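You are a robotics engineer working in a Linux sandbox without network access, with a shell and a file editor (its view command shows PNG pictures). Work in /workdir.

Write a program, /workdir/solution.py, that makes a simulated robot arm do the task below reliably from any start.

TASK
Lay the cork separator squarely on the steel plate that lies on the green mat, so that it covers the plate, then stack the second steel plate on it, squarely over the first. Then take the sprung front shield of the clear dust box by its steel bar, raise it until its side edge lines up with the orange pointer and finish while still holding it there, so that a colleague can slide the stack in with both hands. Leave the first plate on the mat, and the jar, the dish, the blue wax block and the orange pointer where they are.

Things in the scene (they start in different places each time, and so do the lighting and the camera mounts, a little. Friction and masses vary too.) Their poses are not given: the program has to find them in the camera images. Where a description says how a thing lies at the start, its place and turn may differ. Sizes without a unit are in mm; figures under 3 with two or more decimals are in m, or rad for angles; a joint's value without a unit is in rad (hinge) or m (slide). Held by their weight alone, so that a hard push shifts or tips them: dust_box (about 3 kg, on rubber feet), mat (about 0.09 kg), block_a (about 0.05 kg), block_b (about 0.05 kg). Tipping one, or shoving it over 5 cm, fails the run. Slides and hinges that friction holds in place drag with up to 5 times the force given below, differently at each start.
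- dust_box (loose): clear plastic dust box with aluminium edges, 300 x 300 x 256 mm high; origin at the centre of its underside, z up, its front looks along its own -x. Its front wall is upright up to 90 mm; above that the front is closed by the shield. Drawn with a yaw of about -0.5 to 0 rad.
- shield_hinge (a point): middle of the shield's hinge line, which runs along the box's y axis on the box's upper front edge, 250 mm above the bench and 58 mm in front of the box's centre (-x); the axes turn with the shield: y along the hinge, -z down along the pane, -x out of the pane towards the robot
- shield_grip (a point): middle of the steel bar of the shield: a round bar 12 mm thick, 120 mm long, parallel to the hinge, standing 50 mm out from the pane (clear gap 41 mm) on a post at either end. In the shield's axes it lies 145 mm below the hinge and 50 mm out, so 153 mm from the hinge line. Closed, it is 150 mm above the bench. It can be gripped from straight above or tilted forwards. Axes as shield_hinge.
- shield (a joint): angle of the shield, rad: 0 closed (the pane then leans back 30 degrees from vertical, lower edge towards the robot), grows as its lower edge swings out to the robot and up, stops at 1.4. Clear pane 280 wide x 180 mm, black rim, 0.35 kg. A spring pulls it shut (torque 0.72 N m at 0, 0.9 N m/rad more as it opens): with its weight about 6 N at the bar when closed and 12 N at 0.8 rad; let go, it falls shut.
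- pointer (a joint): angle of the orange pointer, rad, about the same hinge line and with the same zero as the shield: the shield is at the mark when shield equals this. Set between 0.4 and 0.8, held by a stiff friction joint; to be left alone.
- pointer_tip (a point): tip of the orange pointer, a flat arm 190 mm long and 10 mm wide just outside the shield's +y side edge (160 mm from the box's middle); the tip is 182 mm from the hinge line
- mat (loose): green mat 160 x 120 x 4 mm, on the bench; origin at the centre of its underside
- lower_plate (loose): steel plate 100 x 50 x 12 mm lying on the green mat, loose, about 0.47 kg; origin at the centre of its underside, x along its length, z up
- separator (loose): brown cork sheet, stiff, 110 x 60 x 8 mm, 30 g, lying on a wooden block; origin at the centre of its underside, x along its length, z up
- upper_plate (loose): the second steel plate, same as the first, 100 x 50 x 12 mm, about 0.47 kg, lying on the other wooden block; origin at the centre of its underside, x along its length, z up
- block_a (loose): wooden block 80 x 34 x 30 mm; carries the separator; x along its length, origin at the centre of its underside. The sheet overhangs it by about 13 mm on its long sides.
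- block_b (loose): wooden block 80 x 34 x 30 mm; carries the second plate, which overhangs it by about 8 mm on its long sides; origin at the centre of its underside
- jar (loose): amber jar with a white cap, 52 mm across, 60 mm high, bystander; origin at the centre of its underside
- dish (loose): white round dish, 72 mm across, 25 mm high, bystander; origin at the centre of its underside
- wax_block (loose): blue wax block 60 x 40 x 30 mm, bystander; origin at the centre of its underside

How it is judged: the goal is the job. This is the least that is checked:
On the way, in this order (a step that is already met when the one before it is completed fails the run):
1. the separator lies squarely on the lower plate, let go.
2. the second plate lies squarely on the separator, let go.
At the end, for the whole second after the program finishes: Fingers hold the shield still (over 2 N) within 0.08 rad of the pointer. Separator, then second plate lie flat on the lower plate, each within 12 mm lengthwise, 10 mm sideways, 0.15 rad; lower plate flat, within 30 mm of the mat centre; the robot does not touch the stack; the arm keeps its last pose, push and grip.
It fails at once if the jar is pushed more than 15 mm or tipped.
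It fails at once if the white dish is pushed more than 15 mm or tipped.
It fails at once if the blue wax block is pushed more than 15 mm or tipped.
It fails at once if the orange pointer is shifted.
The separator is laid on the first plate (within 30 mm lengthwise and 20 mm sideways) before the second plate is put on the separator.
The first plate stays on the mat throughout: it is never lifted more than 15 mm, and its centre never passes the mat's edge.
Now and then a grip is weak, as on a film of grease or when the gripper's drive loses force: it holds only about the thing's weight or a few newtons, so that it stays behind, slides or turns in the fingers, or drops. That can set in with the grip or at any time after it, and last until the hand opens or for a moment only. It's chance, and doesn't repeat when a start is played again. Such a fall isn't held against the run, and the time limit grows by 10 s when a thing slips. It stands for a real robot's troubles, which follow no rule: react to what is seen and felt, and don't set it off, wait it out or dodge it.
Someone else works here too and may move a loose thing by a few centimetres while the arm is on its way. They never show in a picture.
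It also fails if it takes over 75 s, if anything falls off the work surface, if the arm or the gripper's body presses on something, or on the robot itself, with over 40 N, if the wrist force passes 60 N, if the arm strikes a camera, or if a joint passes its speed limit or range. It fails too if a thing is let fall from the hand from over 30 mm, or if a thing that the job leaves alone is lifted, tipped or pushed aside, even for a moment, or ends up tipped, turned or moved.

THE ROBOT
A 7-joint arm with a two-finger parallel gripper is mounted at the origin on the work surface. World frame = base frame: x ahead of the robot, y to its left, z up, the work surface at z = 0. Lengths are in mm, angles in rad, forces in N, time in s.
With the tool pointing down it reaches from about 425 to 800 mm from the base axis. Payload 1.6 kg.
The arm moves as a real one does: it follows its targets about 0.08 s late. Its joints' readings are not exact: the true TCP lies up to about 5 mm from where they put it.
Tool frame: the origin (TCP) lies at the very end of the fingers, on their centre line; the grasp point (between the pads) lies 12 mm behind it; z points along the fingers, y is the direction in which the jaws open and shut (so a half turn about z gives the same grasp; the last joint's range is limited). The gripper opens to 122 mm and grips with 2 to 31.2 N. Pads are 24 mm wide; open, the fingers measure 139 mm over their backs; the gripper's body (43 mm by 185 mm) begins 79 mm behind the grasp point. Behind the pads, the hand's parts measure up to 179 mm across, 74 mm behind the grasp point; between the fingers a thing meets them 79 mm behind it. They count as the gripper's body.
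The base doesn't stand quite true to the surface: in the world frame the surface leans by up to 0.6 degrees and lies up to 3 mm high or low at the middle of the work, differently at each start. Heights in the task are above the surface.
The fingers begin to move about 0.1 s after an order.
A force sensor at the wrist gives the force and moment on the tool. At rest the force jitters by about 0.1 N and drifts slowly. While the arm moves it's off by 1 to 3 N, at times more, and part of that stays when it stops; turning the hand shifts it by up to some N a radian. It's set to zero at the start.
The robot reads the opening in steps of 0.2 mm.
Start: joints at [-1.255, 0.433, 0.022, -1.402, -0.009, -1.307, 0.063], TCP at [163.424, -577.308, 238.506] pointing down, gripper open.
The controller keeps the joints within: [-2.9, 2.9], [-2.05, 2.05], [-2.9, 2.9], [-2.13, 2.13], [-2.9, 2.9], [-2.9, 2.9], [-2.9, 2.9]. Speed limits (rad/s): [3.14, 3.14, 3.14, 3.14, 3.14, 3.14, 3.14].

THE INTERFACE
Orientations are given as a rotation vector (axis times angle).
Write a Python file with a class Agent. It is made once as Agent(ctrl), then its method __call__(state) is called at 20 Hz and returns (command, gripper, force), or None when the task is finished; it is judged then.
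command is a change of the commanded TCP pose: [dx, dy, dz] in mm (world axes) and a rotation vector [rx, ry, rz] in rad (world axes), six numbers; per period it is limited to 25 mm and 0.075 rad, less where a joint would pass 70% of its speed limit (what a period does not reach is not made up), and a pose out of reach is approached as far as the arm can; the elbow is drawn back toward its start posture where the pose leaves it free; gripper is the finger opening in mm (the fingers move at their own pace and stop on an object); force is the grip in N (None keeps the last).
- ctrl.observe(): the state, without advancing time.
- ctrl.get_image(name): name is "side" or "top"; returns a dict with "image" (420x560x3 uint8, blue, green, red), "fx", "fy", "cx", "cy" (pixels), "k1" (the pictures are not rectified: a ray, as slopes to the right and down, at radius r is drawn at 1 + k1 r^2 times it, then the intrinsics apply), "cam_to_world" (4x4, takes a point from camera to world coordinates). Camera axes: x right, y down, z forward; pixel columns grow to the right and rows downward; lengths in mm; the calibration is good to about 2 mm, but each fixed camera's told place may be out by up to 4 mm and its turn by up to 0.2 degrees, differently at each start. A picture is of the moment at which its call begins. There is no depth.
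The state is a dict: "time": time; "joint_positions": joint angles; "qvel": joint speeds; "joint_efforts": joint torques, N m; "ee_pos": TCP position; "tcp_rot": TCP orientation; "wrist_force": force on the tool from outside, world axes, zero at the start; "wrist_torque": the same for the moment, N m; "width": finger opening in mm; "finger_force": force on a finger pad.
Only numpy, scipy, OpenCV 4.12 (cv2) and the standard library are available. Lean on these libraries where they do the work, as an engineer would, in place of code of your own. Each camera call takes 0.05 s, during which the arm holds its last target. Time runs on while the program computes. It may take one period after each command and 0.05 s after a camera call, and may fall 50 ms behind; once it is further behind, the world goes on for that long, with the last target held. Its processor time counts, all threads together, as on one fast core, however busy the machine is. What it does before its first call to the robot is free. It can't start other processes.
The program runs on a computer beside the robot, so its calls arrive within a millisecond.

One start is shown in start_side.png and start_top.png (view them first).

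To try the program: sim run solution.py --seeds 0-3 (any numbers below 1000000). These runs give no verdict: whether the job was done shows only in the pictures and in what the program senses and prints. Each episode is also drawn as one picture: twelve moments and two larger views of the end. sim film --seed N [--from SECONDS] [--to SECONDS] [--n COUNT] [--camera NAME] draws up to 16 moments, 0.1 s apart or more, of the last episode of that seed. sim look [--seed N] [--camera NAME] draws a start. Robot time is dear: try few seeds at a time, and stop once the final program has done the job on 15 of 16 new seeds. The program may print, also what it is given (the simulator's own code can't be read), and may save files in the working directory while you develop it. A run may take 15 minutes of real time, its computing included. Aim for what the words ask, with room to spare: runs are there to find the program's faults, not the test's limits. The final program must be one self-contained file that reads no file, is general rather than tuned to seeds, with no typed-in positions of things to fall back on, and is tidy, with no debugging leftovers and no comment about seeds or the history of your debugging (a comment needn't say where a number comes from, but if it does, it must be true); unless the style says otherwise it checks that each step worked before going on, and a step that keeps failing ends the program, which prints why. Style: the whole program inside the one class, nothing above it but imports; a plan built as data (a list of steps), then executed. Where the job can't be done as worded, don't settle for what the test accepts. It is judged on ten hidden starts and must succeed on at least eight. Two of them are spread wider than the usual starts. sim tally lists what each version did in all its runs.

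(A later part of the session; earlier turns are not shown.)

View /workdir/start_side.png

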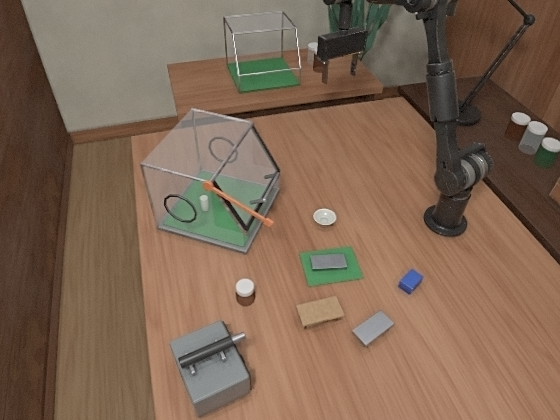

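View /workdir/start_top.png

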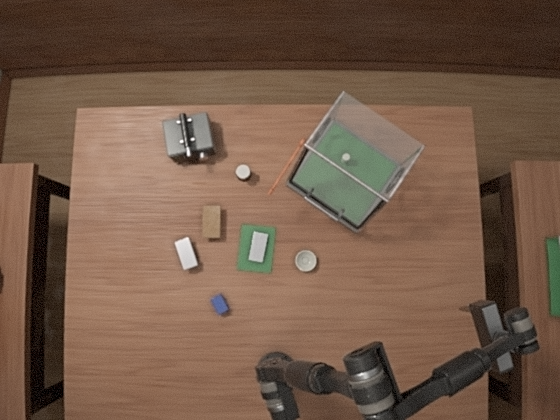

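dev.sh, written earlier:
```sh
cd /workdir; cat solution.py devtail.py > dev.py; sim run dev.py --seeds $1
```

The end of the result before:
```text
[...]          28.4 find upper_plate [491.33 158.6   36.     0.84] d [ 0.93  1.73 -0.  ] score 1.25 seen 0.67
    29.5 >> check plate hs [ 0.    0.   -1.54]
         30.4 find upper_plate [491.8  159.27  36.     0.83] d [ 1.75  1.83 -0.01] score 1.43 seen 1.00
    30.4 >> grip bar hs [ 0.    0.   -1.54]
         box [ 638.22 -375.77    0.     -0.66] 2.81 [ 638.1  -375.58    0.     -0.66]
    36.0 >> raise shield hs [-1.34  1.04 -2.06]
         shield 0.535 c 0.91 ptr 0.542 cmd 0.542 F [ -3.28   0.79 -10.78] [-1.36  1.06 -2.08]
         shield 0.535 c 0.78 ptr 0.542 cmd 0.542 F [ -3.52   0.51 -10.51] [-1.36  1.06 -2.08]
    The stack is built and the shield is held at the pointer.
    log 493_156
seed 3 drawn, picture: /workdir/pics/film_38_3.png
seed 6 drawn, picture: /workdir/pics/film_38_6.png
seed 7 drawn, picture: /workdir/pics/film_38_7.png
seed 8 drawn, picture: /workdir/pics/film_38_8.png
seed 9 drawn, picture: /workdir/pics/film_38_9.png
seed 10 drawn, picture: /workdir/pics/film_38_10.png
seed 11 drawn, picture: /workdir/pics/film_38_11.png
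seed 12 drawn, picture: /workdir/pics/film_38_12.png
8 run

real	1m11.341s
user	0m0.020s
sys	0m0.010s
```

```bash
cd /workdir; cat > t5.py <<'E'
from rp import *
import glob,os
# independent check of the shield angle: direction of the near rim alone, offset free
for f in sorted(glob.glob('logs/*.pkl')):
    tag=os.path.basename(f)[:-4]; R=list(replay(tag)); A,V,d=R[0]; A.measure_box(V); sb=A.side_box; p=A.pointer
    A,V,d=R[-1]; a=A.fit_shield(V[1],sb)[0]
    g=[(A.ridge(V[1],'dark',sb,t,np.linspace([o,138,-15],[o,138,-175],40)[None],3),t,o) for t in np.arange(a-.1,a+.1,.005) for o in np.arange(-8,8,.5)]
    print(tag,'pointer %.3f (now %.3f) shield %.3f by direction %.3f off %.1f'%(p,A.fit_pointer(V[1],sb)[0],a,*max(g)[1:]))
R=list(replay('514_157'));A,V,d=R[2]
print(A.candidates(V,'separator',np.array([430,280]),38,90,4,A.ALL_YAWS))
P=A.grid((430,280),38,150,.8)
for v in V: v['im']=d[v['name']]['image']
cv2.imwrite('/tmp/o.png',np.vstack([np.hstack([A.sample(v,'im',P),cv2.cvtColor((A.sample(v,'clear',P)*(80+170*A.sample(v,'brown',P))).astype('u1'),8)]) for v in V]))
E
python3 t5.py
```

View /tmp/o.png

```text
434_174 pointer 0.613 (now 0.618) shield 0.605 by direction 0.605 off 1.0
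438_168 pointer 0.550 (now 0.556) shield 0.545 by direction 0.570 off 3.5
474_71 pointer 0.809 (now 0.820) shield 0.785 by direction 0.785 off 0.5
480_44 pointer 0.753 (now 0.769) shield 0.745 by direction 0.745 off 0.0
490_150 pointer 0.692 (now 0.705) shield 0.680 by direction 0.705 off 2.0
493_156 pointer 0.542 (now 0.555) shield 0.535 by direction 0.525 off -1.5
507_-5 pointer 0.453 (now 0.451) shield 0.445 by direction 0.475 off 4.5
508_198 pointer 0.654 (now 0.665) shield 0.645 by direction 0.635 off -1.0
514_157 pointer 0.427 (now 0.433) shield 0.420 by direction 0.390 off -2.0
573_65 pointer 0.636 (now 0.635) shield 0.650 by direction 0.660 off 2.0
615_84 pointer 0.412 (now 0.424) shield 0.415 by direction 0.425 off 2.0
665_70 pointer 0.517 (now 0.525) shield 0.520 by direction 0.510 off -1.5
[array([406.  , 226.  ,  38.  ,  -0.73,   0.  ,   0.  ]), array([454.  , 262.  ,  38.  ,  -0.52,   0.  ,   0.  ]), array([409.  , 193.  ,  38.  ,   0.94,   0.  ,   0.  ]), array([418.  , 274.  ,  38.  ,  -0.31,   0.  ,   0.  ])]
```

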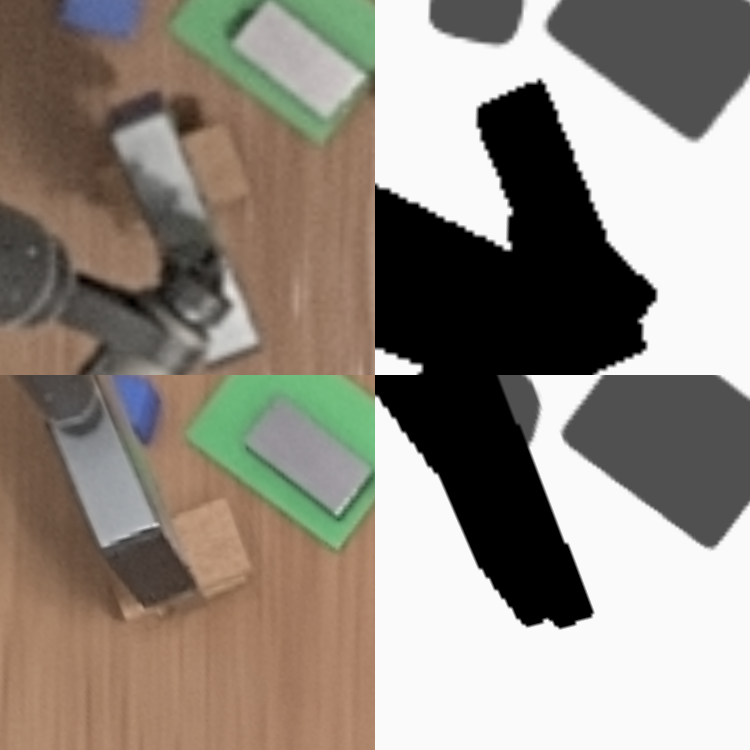

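```bash
cd /workdir; python3 - <<'E'
from ed import *
rep("[hull], True, 0, 2)","[hull], True, 0, 3)")
rep("GOOD_FIT, CLEAR_FIT = 0.6, 0.9","GOOD_FIT, CLEAR_FIT = 0.68, 0.9")
rep("  # shift along the held piece, lean of the hand, depth of the fingertips","  # shift along the piece, lean and spin of the hand, depth of the fingertips")
rep("        self.lost = set()\n","""        self.on_block = {"separator", "upper_plate"}
        self.hemmed_in = set()  # pieces with no room for the fingers at their long sides
""")
rep("        self.pointer = None\n","""        self.side_box = None  # the box's pose as the side camera alone sees it
        self.pointer = self.shield = self.rest_force = None
""")
rep('''("pick plate", self.pick, ("upper_plate",), "check separator")''','''("pick plate", self.pick, ("upper_plate",), "pick plate")''')
rep('''("upper_plate", "separator"), "check separator")''','''("upper_plate", "separator"), "pick plate")''')
rep('''self.inspect, ("upper_plate",), "check separator")''','''self.inspect, ("upper_plate",), "pick plate")''')
rep('''        """A step did not work."""
''','''        """A step did not work; `resume` may name a step to go back to instead of the usual one."""

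        def __init__(self, complaint, resume=None):
            super().__init__(complaint)
            self.resume = resume
''')
rep("names.index(fallback)","names.index(failure.resume or fallback)")
rep('''            self.require(np.linalg.norm(self.state["wrist_force"] - before) < limit, "the hand ran into something")
''','''            if np.linalg.norm(self.state["wrist_force"] - before) > limit:
                yield from self.send(self.state["ee_pos"], self.rot)
                raise self.Failure("the hand ran into something")
''')
block("    def clear_up","    # ---------------------------------------------------------------- stacking",'''    def set_down(self):
        """Lowers the held piece until it rests, and lets it turn flat between eased fingers."""
        self.require((yield from self.touch(self.DOWN, self.pos[2] + 10, 3, 40)), "nothing to rest the piece on")
        self.grip = 8
        yield from self.touch(self.DOWN, 25, 6, 30)

    def clear_up(self):
        """After a failure: sets down what is still held, lets go and backs off."""
        try:
            if self.held:
                yield from self.swing_shield(0.0) if self.held[0] == "bar" else self.set_down()
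        except self.Failure as failure:
            print(f"While clearing up: {failure}")
        self.held = None
        yield from self.fingers(max(self.state["width"] + 16 * (self.state["finger_force"] > 1), 24))
        rise = self.rot.apply([0, 0, -50]) if self.pos[2] > self.HOVER else (self.pos[2] - self.HOVER) * self.DOWN
        yield from self.move(self.pos + rise, limit=np.inf)

''')
rep("    PERIOD = 0.05","    DOWN = np.array([0.0, 0.0, -1.0])\n    PERIOD = 0.05")
block("    def tool_pose","    def hover_pose",'''    def tool_pose(self, pose, grasp):
        """Where the joints must put the tool to have this grasp of a piece at this pose."""
        shift, lean, spin, depth = grasp
        turn = self.turn(pose)
        pos = pose[:3] + turn.apply([shift, 0, 12 * abs(np.sin(lean)) - depth]) - self.hand_shift
        return pos, turn * Rotation.from_euler("ZYX", [spin, lean, np.pi])

''')
block("    def choose_grasp","    def resight",'''    def choose_grasp(self, pose, goal, by_ends):
        """Shift, lean and spin of the most central, upright grasp that keeps clear of the pointer."""
        def gap(option):
            return self.clearance(self.hover_pose(end, (*option, 0), height) for end in (pose, goal)
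                                  for height in np.linspace(end[2] - 8, self.HOVER, 4))

        spin = by_ends * np.copysign(np.pi / 2, np.arctan2(pose[1], pose[0]) - (pose[3] + goal[3]) / 2)
        options = [(sign * shift * (not by_ends), sign * lean, spin) for shift, lean in
                   ((0, 0), (8, 0.08), (10, 0.16), (12, 0.24), (14, 0.32), (16, 0.4)) for sign in (-1, 1)]
        return next((option for option in options if gap(option) > 28), None) or max(options, key=gap)

''')
block("    def resight","    def step_back",'''    def resight(self, name):
        """Looks for a thing at and round its last place; returns how far it has moved, or None."""
        known = self.poses[name]
        views = self.look([self.held_solid()] if self.held else [])
        pose, score, _ = self.refine(views, name, known)
        if score < self.CLEAR_FIT and not known[4:].any():
            elsewhere, other_score, _ = self.find(views, name, known, known[2], 90, 5)
            if other_score > 1.1 * score:
                pose, score = elsewhere, other_score
        if score < self.GOOD_FIT:
            return None
        moved = np.linalg.norm(self.offset(pose, known) * [1, 1, 40])
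        if moved > self.STILL:
            self.poses[name] = pose
        return moved

    def approach(self, name, hover):
        """Goes to the pose that `hover` gives over a thing, following the thing if it has moved."""
        for _ in range(self.ATTEMPTS):
            yield from self.travel(*hover())
            moved = self.resight(name)
            if moved is None:
                yield from self.step_back()
                self.require(self.resight(name) is not None, f"cannot see the {name}")
            elif moved < self.STILL:
                return
            print(f"{self.state['time']:.1f} s: taking fresh aim at the {name}")
        raise self.Failure(f"cannot get a steady sight of the {name}")

''')
block("    def locate","    # ------------------------------------------------------------------ shield",'''    def locate(self, name):
        """Searches the bench, with the arm out of the way, for a piece that may lie anyhow."""
        yield from self.stand_aside("mat", -0.45)
        views = self.look()
        centre = (self.poses[name][:3] + self.poses["mat"]) / 2
        radius = np.linalg.norm(self.poses[name][:2] - centre[:2]) + 150
        fits = [self.refine(views, name, start, (0, 1, 2, 3)) for z in (12, 26, 40)
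                for start in self.candidates(views, name, centre, z, radius, 3, self.ALL_YAWS)]
        fits = [fit for fit in fits if np.linalg.norm(fit[0][:3] - self.poses["lower_plate"][:3]) > 8
                or name == "separator"]
        self.require(fits, f"cannot find the {name}")
        level, score, _ = max(fits, key=lambda fit: fit[1] * np.sqrt(fit[2]))
        tilted, tilted_score, _ = self.refine(views, name, level, range(6))
        self.require(tilted_score > self.GOOD_FIT, f"cannot find the {name}")
        is_tilted = tilted_score > 1.1 * score and np.abs(tilted[4:]).max() > 0.1
        self.poses[name] = tilted if is_tilted else level

    def pick(self, name):
        """Feels for the top of a piece, grips it and lifts it."""
        length, width, thickness, _ = self.SHAPES[name]
        on_block, by_ends = name in self.on_block, name in self.hemmed_in
        span = length if by_ends else width
        self.on_block.discard(name)
        self.opening = 24
        if not on_block:
            yield from self.locate(name)

        def aim():
            pose = self.facing(self.poses[name], self.goal(name)[3])
            return pose, self.choose_grasp(pose, self.goal(name), by_ends)

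        def hover():
            pose, grasp = aim()
            return self.hover_pose(pose, (*grasp, 0))

        yield from self.approach(name, hover)
        pose, grasp = aim()
        down = self.turn(pose).apply(self.DOWN)
        yield from self.move(*self.tool_pose(pose, (*grasp, -13)), limit=8)
        yield from self.settle(2.5)
        self.require((yield from self.touch(down, 26)), f"felt no {name}")
        height_error = (self.state["ee_pos"] - self.tool_pose(pose, (*grasp, 0))[0]) @ down / down[2]
        if on_block:
            self.hand_shift[2] -= height_error
        else:
            pose[2] += height_error
        yield from self.lift_off(-down, 12 if on_block else 50)
        yield from self.fingers(min(span + 28, 122))
        moved = self.resight(name)
        self.require(moved is not None and moved < 12, f"the {name} has moved")
        pose = self.facing(np.r_[self.poses[name][:2], pose[2], self.poses[name][3:]], pose[3])
        top, rot = self.tool_pose(pose, (*grasp, 0))
        if not on_block:
            yield from self.move(top - 45 * down, rot)
            yield from self.settle(2)
        start = 5 if on_block else 45
        yield from self.move(top - start * down, rot, limit=8)
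        if not (yield from self.touch(down, start + thickness - 2.2, 4 if on_block else 2.5, 32)):
            yield from self.settle(1)
        depth = (self.state["ee_pos"] - top) @ down
        if depth < 3.5:
            self.hemmed_in ^= {name}
            raise self.Failure(f"the fingers do not get down beside the {name}")
        yield from self.fingers(0, self.FULL_GRIP)
        self.require(abs(self.state["width"] - span) < 4, f"the fingers did not shut on the {name}")
        self.hemmed_in.discard(name)
        self.held, self.grasp = (name, span), np.array([*grasp, depth])
        yield from self.move(*self.hover_pose(pose, self.grasp))

    def held_solid(self):
        length, width, thickness, _ = self.SHAPES[self.held[0]]
        shift, lean, spin, depth = self.grasp
        turn = self.rot * Rotation.from_euler("ZYX", [spin, lean, np.pi]).inv()
        corners = self.corners((-shift, 0, depth - thickness / 2), np.array([length, width, thickness]) / 2)
        return self.state["ee_pos"] + self.hand_shift + turn.apply(corners)

    def place(self, name, support):
        """Sets the held piece down by touch, squares it up by eye and lets go."""
        yield from self.approach(support, lambda: self.hover_pose(self.goal(name), self.grasp))
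        if not self.lies_squarely(support):
            yield from self.put_aside(name)
            raise self.Failure(f"the {support} no longer lies squarely", resume="pick separator")
        goal = self.goal(name)
        pos, rot = self.tool_pose(goal, self.grasp)
        yield from self.move(pos - 9 * self.DOWN, rot, limit=8)
        for corrections_left in (2, 1, 0):
            yield from self.settle(1.5)
            self.require((yield from self.touch(self.DOWN, 22)), f"the {name} found nothing to rest on")
            seen, score, _ = self.find(self.look(), name, goal, goal[2], 24, yaw=goal[3])
            along, across, _ = self.offset(seen, goal)
            if score < self.GOOD_FIT or np.hypot(along, across) < 3.2 or not corrections_left:
                break
            self.grasp[0] -= along
            self.hand_shift += self.turn(goal).apply([0, np.clip(across, -12, 12), 0])
            yield from self.lift_off(-self.DOWN)
            yield from self.move(np.r_[self.tool_pose(goal, self.grasp)[0][:2], self.pos[2]])
        span, self.held, self.poses[name] = self.held[1], None, goal
        yield from self.fingers(span + 18)
        yield from self.move(*self.hover_pose(goal, self.grasp))

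    def put_aside(self, name):
        """Takes the held piece over the nearest bare patch of bench beside the mat."""
        yield from self.step_back()
        step = 4
        points = self.grid(self.poses["mat"], 0, 330, step)
        bare = np.zeros(points.shape[:2], bool)
        clutter = np.zeros(points.shape[:2], bool)
        for view in self.look([self.held_solid()]):
            clear = self.sample(view, "clear", points) > 0.9
            bare |= clear
            clutter |= clear & (cv2.blur(self.sample(view, "brown", points), (3, 3)) < 0.3)
        for place in self.block_places + [self.poses["separator"]]:
            clutter |= np.linalg.norm(points[..., :2] - place[:2], axis=-1) < 60
        room = step * cv2.distanceTransform((bare & ~clutter).astype(np.uint8), cv2.DIST_L2, 3)
        reach = np.linalg.norm(points, axis=-1)
        usable = points[(room > 70) & (reach > 440) & (reach < 720)]
        for spot in sorted(usable, key=lambda spot: np.linalg.norm(spot[:2] - self.pos[:2]))[::10]:
            pose = self.flat_pose(spot, self.SHAPES[name][2], self.goal(name)[3])
            if self.clearance([self.hover_pose(pose, self.grasp), self.tool_pose(pose, self.grasp)]) > 40:
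                self.poses[name] = pose
                yield from self.travel(*self.hover_pose(pose, self.grasp))
                yield from self.move(*self.hover_pose(pose, self.grasp, 20), limit=8)
                return
        raise self.Failure(f"no room to put the {name} aside")

    def lies_squarely(self, name):
        """Whether a piece, as last seen, is square with the lower plate, which may have moved with it."""
        def square():
            return (np.abs(self.offset(self.poses[name], self.poses["lower_plate"])) < [8, 6.5, 0.1]).all()

        return square()

    def inspect(self, name):
        """Checks that a piece lies squarely in the stack, and that the lower plate is still under it."""
        yield from self.step_back()
        goal, views = self.goal(name), self.look()
        self.poses[name], score, _ = self.find(views, name, goal, goal[2], 60, 3)
        self.require(score > self.GOOD_FIT, f"cannot see the {name} on the stack")
        self.require(self.lies_squarely(name), f"the {name} does not lie squarely")

''')
rep('''    def lift_off(self, direction):''','''    def lift_off(self, direction, distance=12):''')
rep("self.pos + 12 * direction","self.pos + distance * direction")
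rep('''            self.require(self.shield - angle < 0.12,''','''            self.require(self.state["finger_force"] > self.FULL_GRIP / 2, "the grip on the bar is weak")
            self.require(self.shield - angle < 0.1,''')
save()
E
```

```bash
cd /workdir; python3 - <<'E'
from ed import *
block("    def lies_squarely","    # ------------------------------------------------------------------ shield",'''    def lies_squarely(self, name):
        return (np.abs(self.offset(self.poses[name], self.poses["lower_plate"])) < [8, 6.5, 0.1]).all()

    def follow_stack(self, name, before):
        """If the top piece has moved and left bare mat behind, the lower plate has gone with it."""
        lower, top = self.poses["lower_plate"], self.facing(self.poses[name], before[3])
        footprint = lower[:3] + self.turn(lower).apply(self.grid((0, 0), 0, 1, 0.125).reshape(-1, 3) * [48, 23, 0])
        views = self.look([self.solid(name)] + ([self.held_solid()] if self.held else []))
        green = np.concatenate([self.sample(view, "green", footprint[None])[self.sample(view, "clear", footprint[None]) > 0.9]
                                for view in views])
        if green.size > 12 and green.mean() > 0.5:
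            lower[[0, 1, 3]] += (top - before)[[0, 1, 3]]

    def inspect(self, name):
        """Checks that a piece lies squarely in the stack, and that the lower plate is still under it."""
        yield from self.step_back()
        goal, views = self.goal(name), self.look()
        pose, score, _ = self.find(views, name, goal, goal[2], 60, 3)
        self.require(score > self.GOOD_FIT, f"cannot see the {name} on the stack")
        self.poses[name] = pose
        if name == "separator":
            self.hide(views, self.solid(name))
            lower, score, seen = self.find(views, "lower_plate", goal, self.poses["lower_plate"][2], 70)
            if score > self.GOOD_FIT and seen > 0.3:
                self.poses["lower_plate"] = lower
                raise self.Failure("the lower plate is not covered")
        if not self.lies_squarely(name):
            self.follow_stack(name, goal)
        self.require(self.lies_squarely(name), f"the {name} does not lie squarely")

''')
rep('''        yield from self.approach(support, lambda: self.hover_pose(self.goal(name), self.grasp))
        if not self.lies_squarely(support):
            yield from self.put_aside(name)
            raise self.Failure(f"the {support} no longer lies squarely", resume="pick separator")
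''','''        before = self.poses[support]
        yield from self.approach(support, lambda: self.hover_pose(self.goal(name), self.grasp))
        if not self.lies_squarely(support):
            yield from self.step_back()
            self.follow_stack(support, before)
            if not self.lies_squarely(support):
                yield from self.put_aside(name)
                raise self.Failure(f"the {support} no longer lies squarely", resume="pick separator")
            yield from self.travel(*self.hover_pose(self.goal(name), self.grasp))
''')
rep('''beside the mat."""
        yield from self.step_back()
''','''beside the mat."""
''')
rep("        self.measure_box(views)\n\n    def solid","        self.block_places = [self.poses[name] for name in self.on_block]\n        self.measure_box(views)\n\n    def solid")
rep("        self.hemmed_in = set()","        self.block_places = []\n        self.hemmed_in = set()")
save()
E
python3 - <<'E'
s=open('/workdir/devtail.py').read()
s=s.replace("if not s.depth: print","if not s.depth and len(a)==0 or (a and len(a[0])==6): print").replace("if r!=(0,0)","if any(r)")
s=s.replace("        o=super().__call__(st);","        o=super().__call__(st); o=s.inject(o,st);")
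s+='''
    def inject(s,o,st):
        if o is None or 'mat' not in s.poses: return o
        if not hasattr(s,'fault'):
            s.fault=next((v for k,v in FAULTS.items() if np.hypot(*(s.poses['mat'][:2]-k))<4),None); s.f0=None; s.done=False
            print('FAULT',s.fault)
        if s.fault is None or s.done: return o
        kind,name,arg=s.fault
        if kind=='belief':
            if s.step==arg:
                s.poses[name]=s.poses[name]+[22,-24,0,.2 if name!='box' else .05,0,0]; s.done=True
            return o
        if s.held and s.held[0]==name and s.f0 is None:
            if name=='bar': go=s.shield>arg
            elif arg=='start': go=True
            elif arg=='lift': go=st['ee_pos'][2]>60
            else: go=np.hypot(*(st['ee_pos'][:2]-s.poses['lower_plate'][:2]))<arg
            if go: s.f0=st['time']; print('%.1f INJECT'%s.f0)
        if s.f0 is not None:
            if not s.held or (kind=='drop' and st['time']>s.f0+.5): s.done=True; return o
            if kind=='weak': return o[0],o[1],2
            return o[0],(s.held[1]+6 if st['time']<s.f0+.3 else 0),o[2]
        return o
'''
open('/workdir/devtail.py','w').write(s)
open('/workdir/dev.sh','w').write('cd /workdir; (cat solution.py devtail.py; echo "FAULTS={$2}") > dev.py; sim run dev.py --seeds $1\n')
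E
sh dev.sh 6,7,9,10 "(474,71):('weak','upper_plate','lift'),(665,70):('drop','separator',55),(490,150):('weak','bar',.3),(434,174):('drop','upper_plate',45)"
```

```text
seed 6: ran (55.58 s, 1.88 s of it while the program computed)
  peaks (forces smoothed over 0.04 s; joint_speed as a share of its limit): {'wrist_N': 12.61, 'joint_speed': 0.45}
  printed:
    0.0 >> survey hs [0. 0. 0.]
         0.1 find lower_plate [466.83  62.48  16.    -0.11] d  score 1.15 seen 1.00
         0.1 find separator [585.26 172.73  38.    -0.27] d  score 1.15 seen 1.00
         0.1 find upper_plate [466.78 378.78  42.     0.29] d  score 1.40 seen 1.00
    0.1 >> pick separator hs [0. 0. 0.]
         grasp (-8, -0.08, np.float64(0.0))
    FAULT ('weak', 'upper_plate', 'lift')
         6.2 refine separator [585.14 172.53  38.    -0.27   0.     0.  ] d [-0.07 -0.22 -0.  ] score 1.21 seen 0.85
         grasp (-8, -0.08, np.float64(0.0))
         8.5 refine separator [585.93 174.08  38.    -0.3    0.     0.  ] d [ 0.29  1.48 -0.03] score 1.09 seen 0.50
    11.3 >> lay separator hs [ 0.    0.   -5.58]
         12.5 refine lower_plate [466.12  62.25  16.    -0.12   0.     0.  ] d [-0.68 -0.3  -0.01] score 1.31 seen 0.50
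         14.1 find separator [467.71  61.95  24.    -0.11] d [ 0.93 -0.42  0.  ] score 1.02 seen 0.40
    15.2 >> check separator hs [ 0.    0.   -5.58]
         16.1 find separator [468.78  61.54  24.    -0.11] d [ 2.05 -0.72  0.  ] score 1.08 seen 1.00
         16.1 find lower_plate [478.83  38.48  16.    -0.1 ] d [ 14.6  -22.51   0.01] score 0.00 seen 0.00
    16.1 >> pick plate hs [ 0.    0.   -5.58]
         17.7 refine upper_plate [466.35 378.75  42.     0.3    0.     0.  ] d [-0.43  0.1   0.01] score 1.35 seen 0.89
         20.5 refine upper_plate [466.44 379.04  42.     0.29   0.     0.  ] d [-0.25  0.35  0.01] score 1.46 seen 0.78
    23.3 INJECT
    23.4 s, pick plate: the upper_plate slipped out of the fingers
    24.1 >> pick plate hs [ 0.    0.   -7.14]
         26.7 refine upper_plate [481.71 369.53  40.68   0.22   0.01   0.04] d [-0.22  0.16  0.  ] score 1.38 seen 1.00
         29.9 refine upper_plate [481.49 369.68  40.64   0.22   0.     0.  ] d [-0.41  0.35  0.  ] score 1.30 seen 0.89
         32.8 refine upper_plate [481.6  369.78  40.64   0.21   0.     0.  ] d [-0.28  0.43 -0.01] score 1.38 seen 0.94
    37.7 >> lay plate hs [ 0.    0.   -7.14]
         39.4 refine separator [469.03  61.96  24.    -0.09   0.     0.  ] d [0.2  0.44 0.02] score 1.29 seen 0.60
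         41.0 find upper_plate [466.39  61.83  36.    -0.11] d [-0.36 -0.69  0.  ] score 1.23 seen 0.39
    42.0 >> check plate hs [ 0.    0.   -7.14]
         42.9 find upper_plate [467.48  61.63  36.    -0.1 ] d [ 0.74 -0.76  0.02] score 1.24 seen 1.00
    42.9 >> grip bar hs [ 0.    0.   -7.14]
         box [ 715.79 -199.38    0.     -0.55] 2.2 [ 714.72 -200.23    0.     -0.56]
    49.2 >> raise shield hs [-0.97  0.61 -7.5 ]
         shield 0.780 c 0.80 ptr 0.809 cmd 0.809 F [ 3.85 -1.22 -9.19] [-1.79  1.13 -7.63]
         shield 0.800 c 0.80 ptr 0.809 cmd 0.823 F [ 3.7  -1.11 -9.25] [-2.22  1.4  -7.58]
         shield 0.800 c 0.79 ptr 0.809 cmd 0.823 F [ 3.76 -1.3  -9.32] [-2.22  1.4  -7.58]
    The stack is built and the shield is held at the pointer.
    log 474_71
seed 7: ran (60.1 s, 1.75 s of it while the program computed)
  peaks (forces smoothed over 0.04 s; joint_speed as a share of its limit): {'wrist_N': 10.84, 'joint_speed': 0.5}
  printed:
    0.0 >> survey hs [0. 0. 0.]
         0.1 find lower_plate [676.85  75.56  16.     0.79] d  score 1.19 seen 1.00
         0.1 find separator [536.6  234.06  38.     0.25] d  score 1.25 seen 1.00
         0.1 find upper_plate [538.54 353.09  42.    -0.09] d  score 1.28 seen 1.00
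    0.1 >> pick separator hs [0. 0. 0.]
    FAULT ('drop', 'separator', 55)
         7.0 refine separator [537.15 234.03  38.     0.24   0.     0.  ] d [ 0.53 -0.17 -0.01] score 1.31 seen 0.95
         9.6 refine separator [535.36 233.38  38.     0.27   0.     0.  ] d [-1.36 -0.35  0.02] score 1.32 seen 0.85
    12.4 >> lay separator hs [ 0.    0.   -6.54]
    13.4 INJECT
         13.8 refine lower_plate [676.08  74.77  16.     0.84   0.     0.  ] d [-1.1  -0.01  0.04] score 0.00 seen 0.56
         13.8 find lower_plate [676.53  55.37  16.    -0.28] d [-14.59 -13.96  -1.07] score 0.01 seen 0.28
    14.0 s, lay separator: the separator slipped out of the fingers
    14.9 >> pick separator hs [ 0.    0.   -6.54]
         17.4 refine separator [676.44  71.67  22.15   0.84  -0.    -0.01] d [-0.26 -0.2   0.  ] score 1.07 seen 1.00
         20.7 refine separator [676.82  72.05  22.43   0.83   0.     0.  ] d [ 0.28 -0.22 -0.01] score 1.23 seen 1.00
         23.4 refine separator [673.16  73.25  22.43   0.82   0.     0.  ] d [-1.27  3.3  -0.02] score 1.09 seen 0.95
    28.7 >> lay separator hs [ 0.    0.   -6.54]
         28.9 refine lower_plate [677.12  74.99  16.     0.78   0.     0.  ] d [-0.22 -0.6  -0.01] score 1.34 seen 0.44
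         30.9 find separator [673.99  76.08  24.     0.79] d [-1.64  2.4  -0.  ] score 1.11 seen 0.70
    32.0 >> check separator hs [ 0.    0.   -6.54]
         32.9 find separator [673.93  75.82  24.     0.79] d [-1.87  2.26  0.  ] score 1.16 seen 1.00
         32.9 find lower_plate [657.79  55.07  16.    -1.52] d [-27.97  -0.83   0.83] score 0.02 seen 0.22
    32.9 >> pick plate hs [ 0.    0.   -6.54]
         34.6 refine upper_plate [538.48 353.28  42.    -0.1    0.     0.  ] d [-0.08  0.18 -0.01] score 1.20 seen 0.83
         37.1 refine upper_plate [538.36 353.16  42.    -0.1    0.     0.  ] d [-0.19  0.06 -0.01] score 1.24 seen 0.72
    39.3 >> lay plate hs [ 0.    0.   -7.91]
         41.1 refine separator [674.06  75.72  24.     0.79   0.     0.  ] d [ 0.03 -0.16 -0.  ] score 1.18 seen 0.75
         44.0 find upper_plate [679.88  80.41  36.     0.79] d [ 5.58  1.25 -0.  ] score 1.25 seen 0.56
         46.6 find upper_plate [675.84  74.27  36.     0.79] d [-1.63 -0.19 -0.  ] score 1.20 seen 0.56
    47.6 >> check plate hs [-0.89  0.88 -7.91]
         48.5 find upper_plate [675.76  74.64  36.     0.79] d [-1.42  0.13  0.  ] score 1.26 seen 1.00
    48.5 >> grip bar hs [-0.89  0.88 -7.91]
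         box [ 625.75 -307.88    0.     -0.63] 2.44 [ 625.63 -307.77    0.     -0.63]
    55.6 >> raise shield hs [ 0.07  0.17 -7.55]
         shield 0.520 c 0.71 ptr 0.517 cmd 0.517 F [ 4.73 -3.17 -8.27] [ 0.07  0.17 -7.55]
         shield 0.515 c 0.71 ptr 0.517 cmd 0.517 F [ 4.14 -3.78 -8.08] [ 0.07  0.17 -7.55]
    The stack is built and the shield is held at the pointer.
    log 665_70
seed 9: ran (51.92 s, 1.32 s of it while the program computed)
  peaks (forces smoothed over 0.04 s; joint_speed as a share of its limit): {'wrist_N': 11.6, 'joint_speed': 0.55}
  printed:
    0.0 >> survey hs [0. 0. 0.]
         0.1 find lower_plate [482.67 141.41  16.    -0.19] d  score 1.10 seen 1.00
         0.1 find separator [655.78 208.14  38.    -0.41] d  score 1.22 seen 1.00
         0.1 find upper_plate [476.53 330.22  42.    -0.08] d  score 1.30 seen 1.00
    0.1 >> pick separator hs [0. 0. 0.]
    FAULT ('weak', 'bar', 0.3)
         7.4 refine separator [656.18 208.93  38.    -0.39   0.     0.  ] d [0.05 0.88 0.01] score 1.33 seen 0.65
         10.4 refine separator [651.36 206.71  38.    -0.4    0.     0.  ] d [-3.49 -3.07  0.01] score 1.17 seen 0.45
    13.6 >> lay separator hs [ 0.    0.   -1.49]
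         14.8 refine lower_plate [482.39 141.34  16.    -0.2    0.     0.  ] d [-0.27 -0.12 -0.  ] score 1.23 seen 0.56
         16.8 find separator [485.91 145.65  24.    -0.19] d [ 2.36  4.79 -0.  ] score 0.99 seen 0.55
         18.9 find separator [480.81 141.14  24.    -0.19] d [-1.78 -0.61 -0.  ] score 0.95 seen 0.55
    20.0 >> check separator hs [ 0.92  4.7  -1.49]
         20.9 find separator [481.56 140.79  24.    -0.19] d [-0.98 -0.82  0.01] score 1.12 seen 1.00
         20.9 find lower_plate [500.88 117.68  16.    -0.39] d [ 22.43 -19.77  -0.2 ] score 0.00 seen 0.33
    20.9 >> pick plate hs [ 0.92  4.7  -1.49]
         22.1 refine upper_plate [476.47 330.47  42.    -0.08   0.     0.  ] d [-0.08  0.25 -0.  ] score 1.14 seen 0.83
         24.6 refine upper_plate [476.32 330.71  42.    -0.08   0.     0.  ] d [-0.25  0.47  0.  ] score 1.04 seen 0.72
    27.6 >> lay plate hs [ 0.92  4.7  -1.69]
         28.8 refine separator [481.62 141.78  24.    -0.19   0.     0.  ] d [-0.13  0.99  0.  ] score 1.22 seen 0.55
         30.8 find upper_plate [480.95 141.62  36.    -0.19] d [-1.73 -0.13 -0.  ] score 1.05 seen 0.44
    31.9 >> check plate hs [ 0.92  4.7  -1.69]
         32.8 find upper_plate [481.14 141.11  36.    -0.2 ] d [-1.45 -0.58 -0.01] score 1.10 seen 1.00
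    32.8 >> grip bar hs [ 0.92  4.7  -1.69]
         box [ 630.51 -394.3     0.     -0.36] 2.12 [ 630.37 -393.82    0.     -0.36]
    39.6 >> raise shield hs [ 0.9  4.7 -1.7]
    40.7 INJECT
    40.9 s, raise shield: the bar slipped out of the fingers
    41.8 >> grip bar hs [ 0.9  4.7 -1.7]
         box [ 630.57 -394.43    0.     -0.36] 2.13 [ 630.37 -393.82    0.     -0.36]
    45.8 >> raise shield hs [ 0.86  4.72 -1.71]
         shield 0.655 c 0.48 ptr 0.692 cmd 0.692 F [-0.99  1.47 -8.91] [ 0.86  4.72 -1.71]
         shield 0.670 c 0.48 ptr 0.692 cmd 0.711 F [-0.02  2.87 -9.27] [ 0.86  4.72 -1.71]
         shield 0.680 c 0.45 ptr 0.692 cmd 0.711 F [ 0.24  3.45 -9.25] [ 0.86  4.72 -1.71]
    The stack is built and the shield is held at the pointer.
    log 490_150
seed 10: stopped at 85.00 s: out of time (85.0 s, 2.98 s of it while the program computed)
  peaks (forces smoothed over 0.04 s; joint_speed as a share of its limit): {'wrist_N': 12.32, 'joint_speed': 0.48}
  printed:
    0.0 >> survey hs [0. 0. 0.]
         0.1 find lower_plate [439.02 162.11  16.    -0.4 ] d  score 1.03 seen 1.00
         0.1 find separator [651.71 160.67  38.    -0.59] d  score 1.02 seen 1.00
         0.1 find upper_plate [516.58 409.55  42.     0.2 ] d  score 1.22 seen 1.00
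    0.1 >> pick separator hs [0. 0. 0.]
    FAULT ('drop', 'upper_plate', 45)
         6.5 refine separator [651.33 161.8   38.    -0.59   0.     0.  ] d [-0.95  0.73 -0.  ] score 1.16 seen 0.65
         9.4 refine separator [647.11 161.13  38.    -0.57   0.     0.  ] d [-4.09 -2.17  0.02] score 1.05 seen 0.40
    12.2 s, pick separator: the separator slipped out of the fingers
    13.1 >> pick separator hs [ 0.    0.   -5.24]
         14.7 refine separator [647.7  159.76  34.39  -0.55   0.01   0.  ] d [-0.02 -0.12  0.  ] score 1.10 seen 1.00
         16.9 refine separator [647.78 160.63  34.53  -0.54   0.     0.  ] d [-0.41  0.67  0.01] score 1.04 seen 0.40
         19.6 refine separator [647.04 160.18  34.53  -0.55   0.     0.  ] d [-0.8  -0.12  0.  ] score 1.07 seen 0.55
    23.7 s, pick separator: the fingers do not get down beside the separator
    24.5 >> pick separator hs [ 0.    0.   -5.24]
         26.1 refine separator [647.47 159.69  34.49  -0.55   0.     0.01] d [ 0.09 -0.05 -0.  ] score 1.10 seen 1.00
         grasp (0, 0, np.float64(1.5707963267948966))
         28.2 refine separator [647.58 160.06  34.79  -0.55   0.     0.  ] d [-0.01  0.33 -0.  ] score 1.10 seen 1.00
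         grasp (0, 0, np.float64(1.5707963267948966))
         31.4 refine separator [644.73 159.44  34.79  -0.54   0.     0.  ] d [-2.12 -1.68  0.01] score 0.99 seen 1.00
    36.1 >> lay separator hs [ 0.    0.   -5.24]
         37.4 refine lower_plate [439.37 162.1   16.    -0.4    0.     0.  ] d [0.33 0.13 0.  ] score 1.12 seen 0.56
         39.0 find separator [434.25 163.21  24.    -0.4 ] d [-4.82 -0.85 -0.  ] score 1.10 seen 0.55
         40.7 find separator [454.06 155.55  24.    -0.4 ] d [16.41 -0.18 -0.  ] score 1.56 seen 0.25
         43.0 find separator [434.9  161.58  24.    -0.4 ] d [-3.59 -2.1  -0.  ] score 1.54 seen 0.25
    44.0 >> check separator hs [-0.4  -0.95 -5.24]
         44.9 find separator [424.37 165.81  24.    -0.4 ] d [-14.94  -2.31   0.  ] score 1.04 seen 1.00
         44.9 find lower_plate [445.02 159.11  16.    -0.42] d [ 6.7  -0.42 -0.02] score 0.00 seen 0.00
    44.9 s, check separator: the separator does not lie squarely
    45.9 >> pick separator hs [-0.4  -0.95 -5.24]
         47.6 refine separator [423.67 164.63  21.89  -0.41   0.02  -0.  ] d [-0.15 -0.43 -0.01] score 0.95 seen 1.00
         49.2 refine separator [423.6  165.36  22.5   -0.4    0.     0.  ] d [-0.5   0.21  0.01] score 0.96 seen 0.80
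         51.9 refine separator [423.52 165.    22.5   -0.4    0.     0.  ] d [-0.43 -0.15  0.01] score 0.96 seen 0.65
    57.2 >> lay separator hs [-0.4  -0.95 -5.24]
         57.5 refine lower_plate [439.28 162.1   16.    -0.41   0.     0.  ] d [ 0.24  0.09 -0.01] score 1.08 seen 0.56
         59.2 find separator [439.3  163.76  24.    -0.4 ] d [-0.39  1.63 -0.  ] score 0.97 seen 0.65
    60.3 >> check separator hs [-0.4  -0.95 -5.24]
         61.2 find separator [439.67 163.58  24.    -0.4 ] d [0.03 1.6  0.  ] score 1.16 seen 1.00
         61.2 find lower_plate [462.82 155.24  16.    -0.22] d [24.59  2.96  0.18] score 0.07 seen 0.28
    61.2 >> pick plate hs [-0.4  -0.95 -5.24]
         62.6 refine upper_plate [516.08 409.69  42.     0.22   0.     0.  ] d [-0.46  0.23  0.01] score 1.22 seen 0.83
         65.2 refine upper_plate [515.6  409.38  42.     0.24   0.     0.  ] d [-1.    0.02  0.03] score 1.13 seen 0.83
    67.3 >> lay plate hs [-0.4  -0.95 -7.13]
    68.5 INJECT
         68.8 refine separator [434.02 167.01  24.    -0.51   0.     0.  ] d [-6.54  0.97 -0.11] score 0.30 seen 0.50
         68.8 find separator [449.39 138.53  24.     1.15] d [ 18.68 -19.31   1.55] score 0.37 seen 0.60
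    69.0 s, lay plate: the upper_plate slipped out of the fingers
    log 434_174
    69.9 >> pick plate hs [-0.4  -0.95 -7.13]
         71.0 refine upper_plate [426.54 169.64  34.82  -0.58   0.03   0.03] d [ 0.19  0.3  -0.  ] score 0.94 seen 1.00
         72.9 refine upper_plate [426.01 169.28  34.95  -0.55   0.     0.  ] d [-0.06 -0.29  0.02] score 0.95 seen 0.78
    log 434_174
         75.6 refine upper_plate [426.44 169.35  34.95  -0.55   0.     0.  ] d [0.26 0.01 0.02] score 1.01 seen 0.67
    log 434_174
    80.9 >> lay plate hs [-0.4  -0.95 -7.13]
         81.2 refine separator [432.35 164.12  24.    -0.45   0.     0.  ] d [-6.96 -2.35 -0.05] score 1.28 seen 0.50
    81.2 s: taking fresh aim at the separator
         81.5 refine separator [432.65 164.34  24.    -0.45   0.     0.  ] d [0.17 0.33 0.  ] score 1.27 seen 0.50
         83.2 find upper_plate [440.41 163.37  36.    -0.4 ] d [ 0.79  1.7  -0.  ] score 0.92 seen 0.39
    84.2 >> check plate hs [-0.4  -0.95 -7.13]
seed 6 drawn, picture: /workdir/pics/film_42_6.png
seed 7 drawn, picture: /workdir/pics/film_42_7.png
seed 9 drawn, picture: /workdir/pics/film_42_9.png
seed 10 drawn, picture: /workdir/pics/film_42_10.png
4 run
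```

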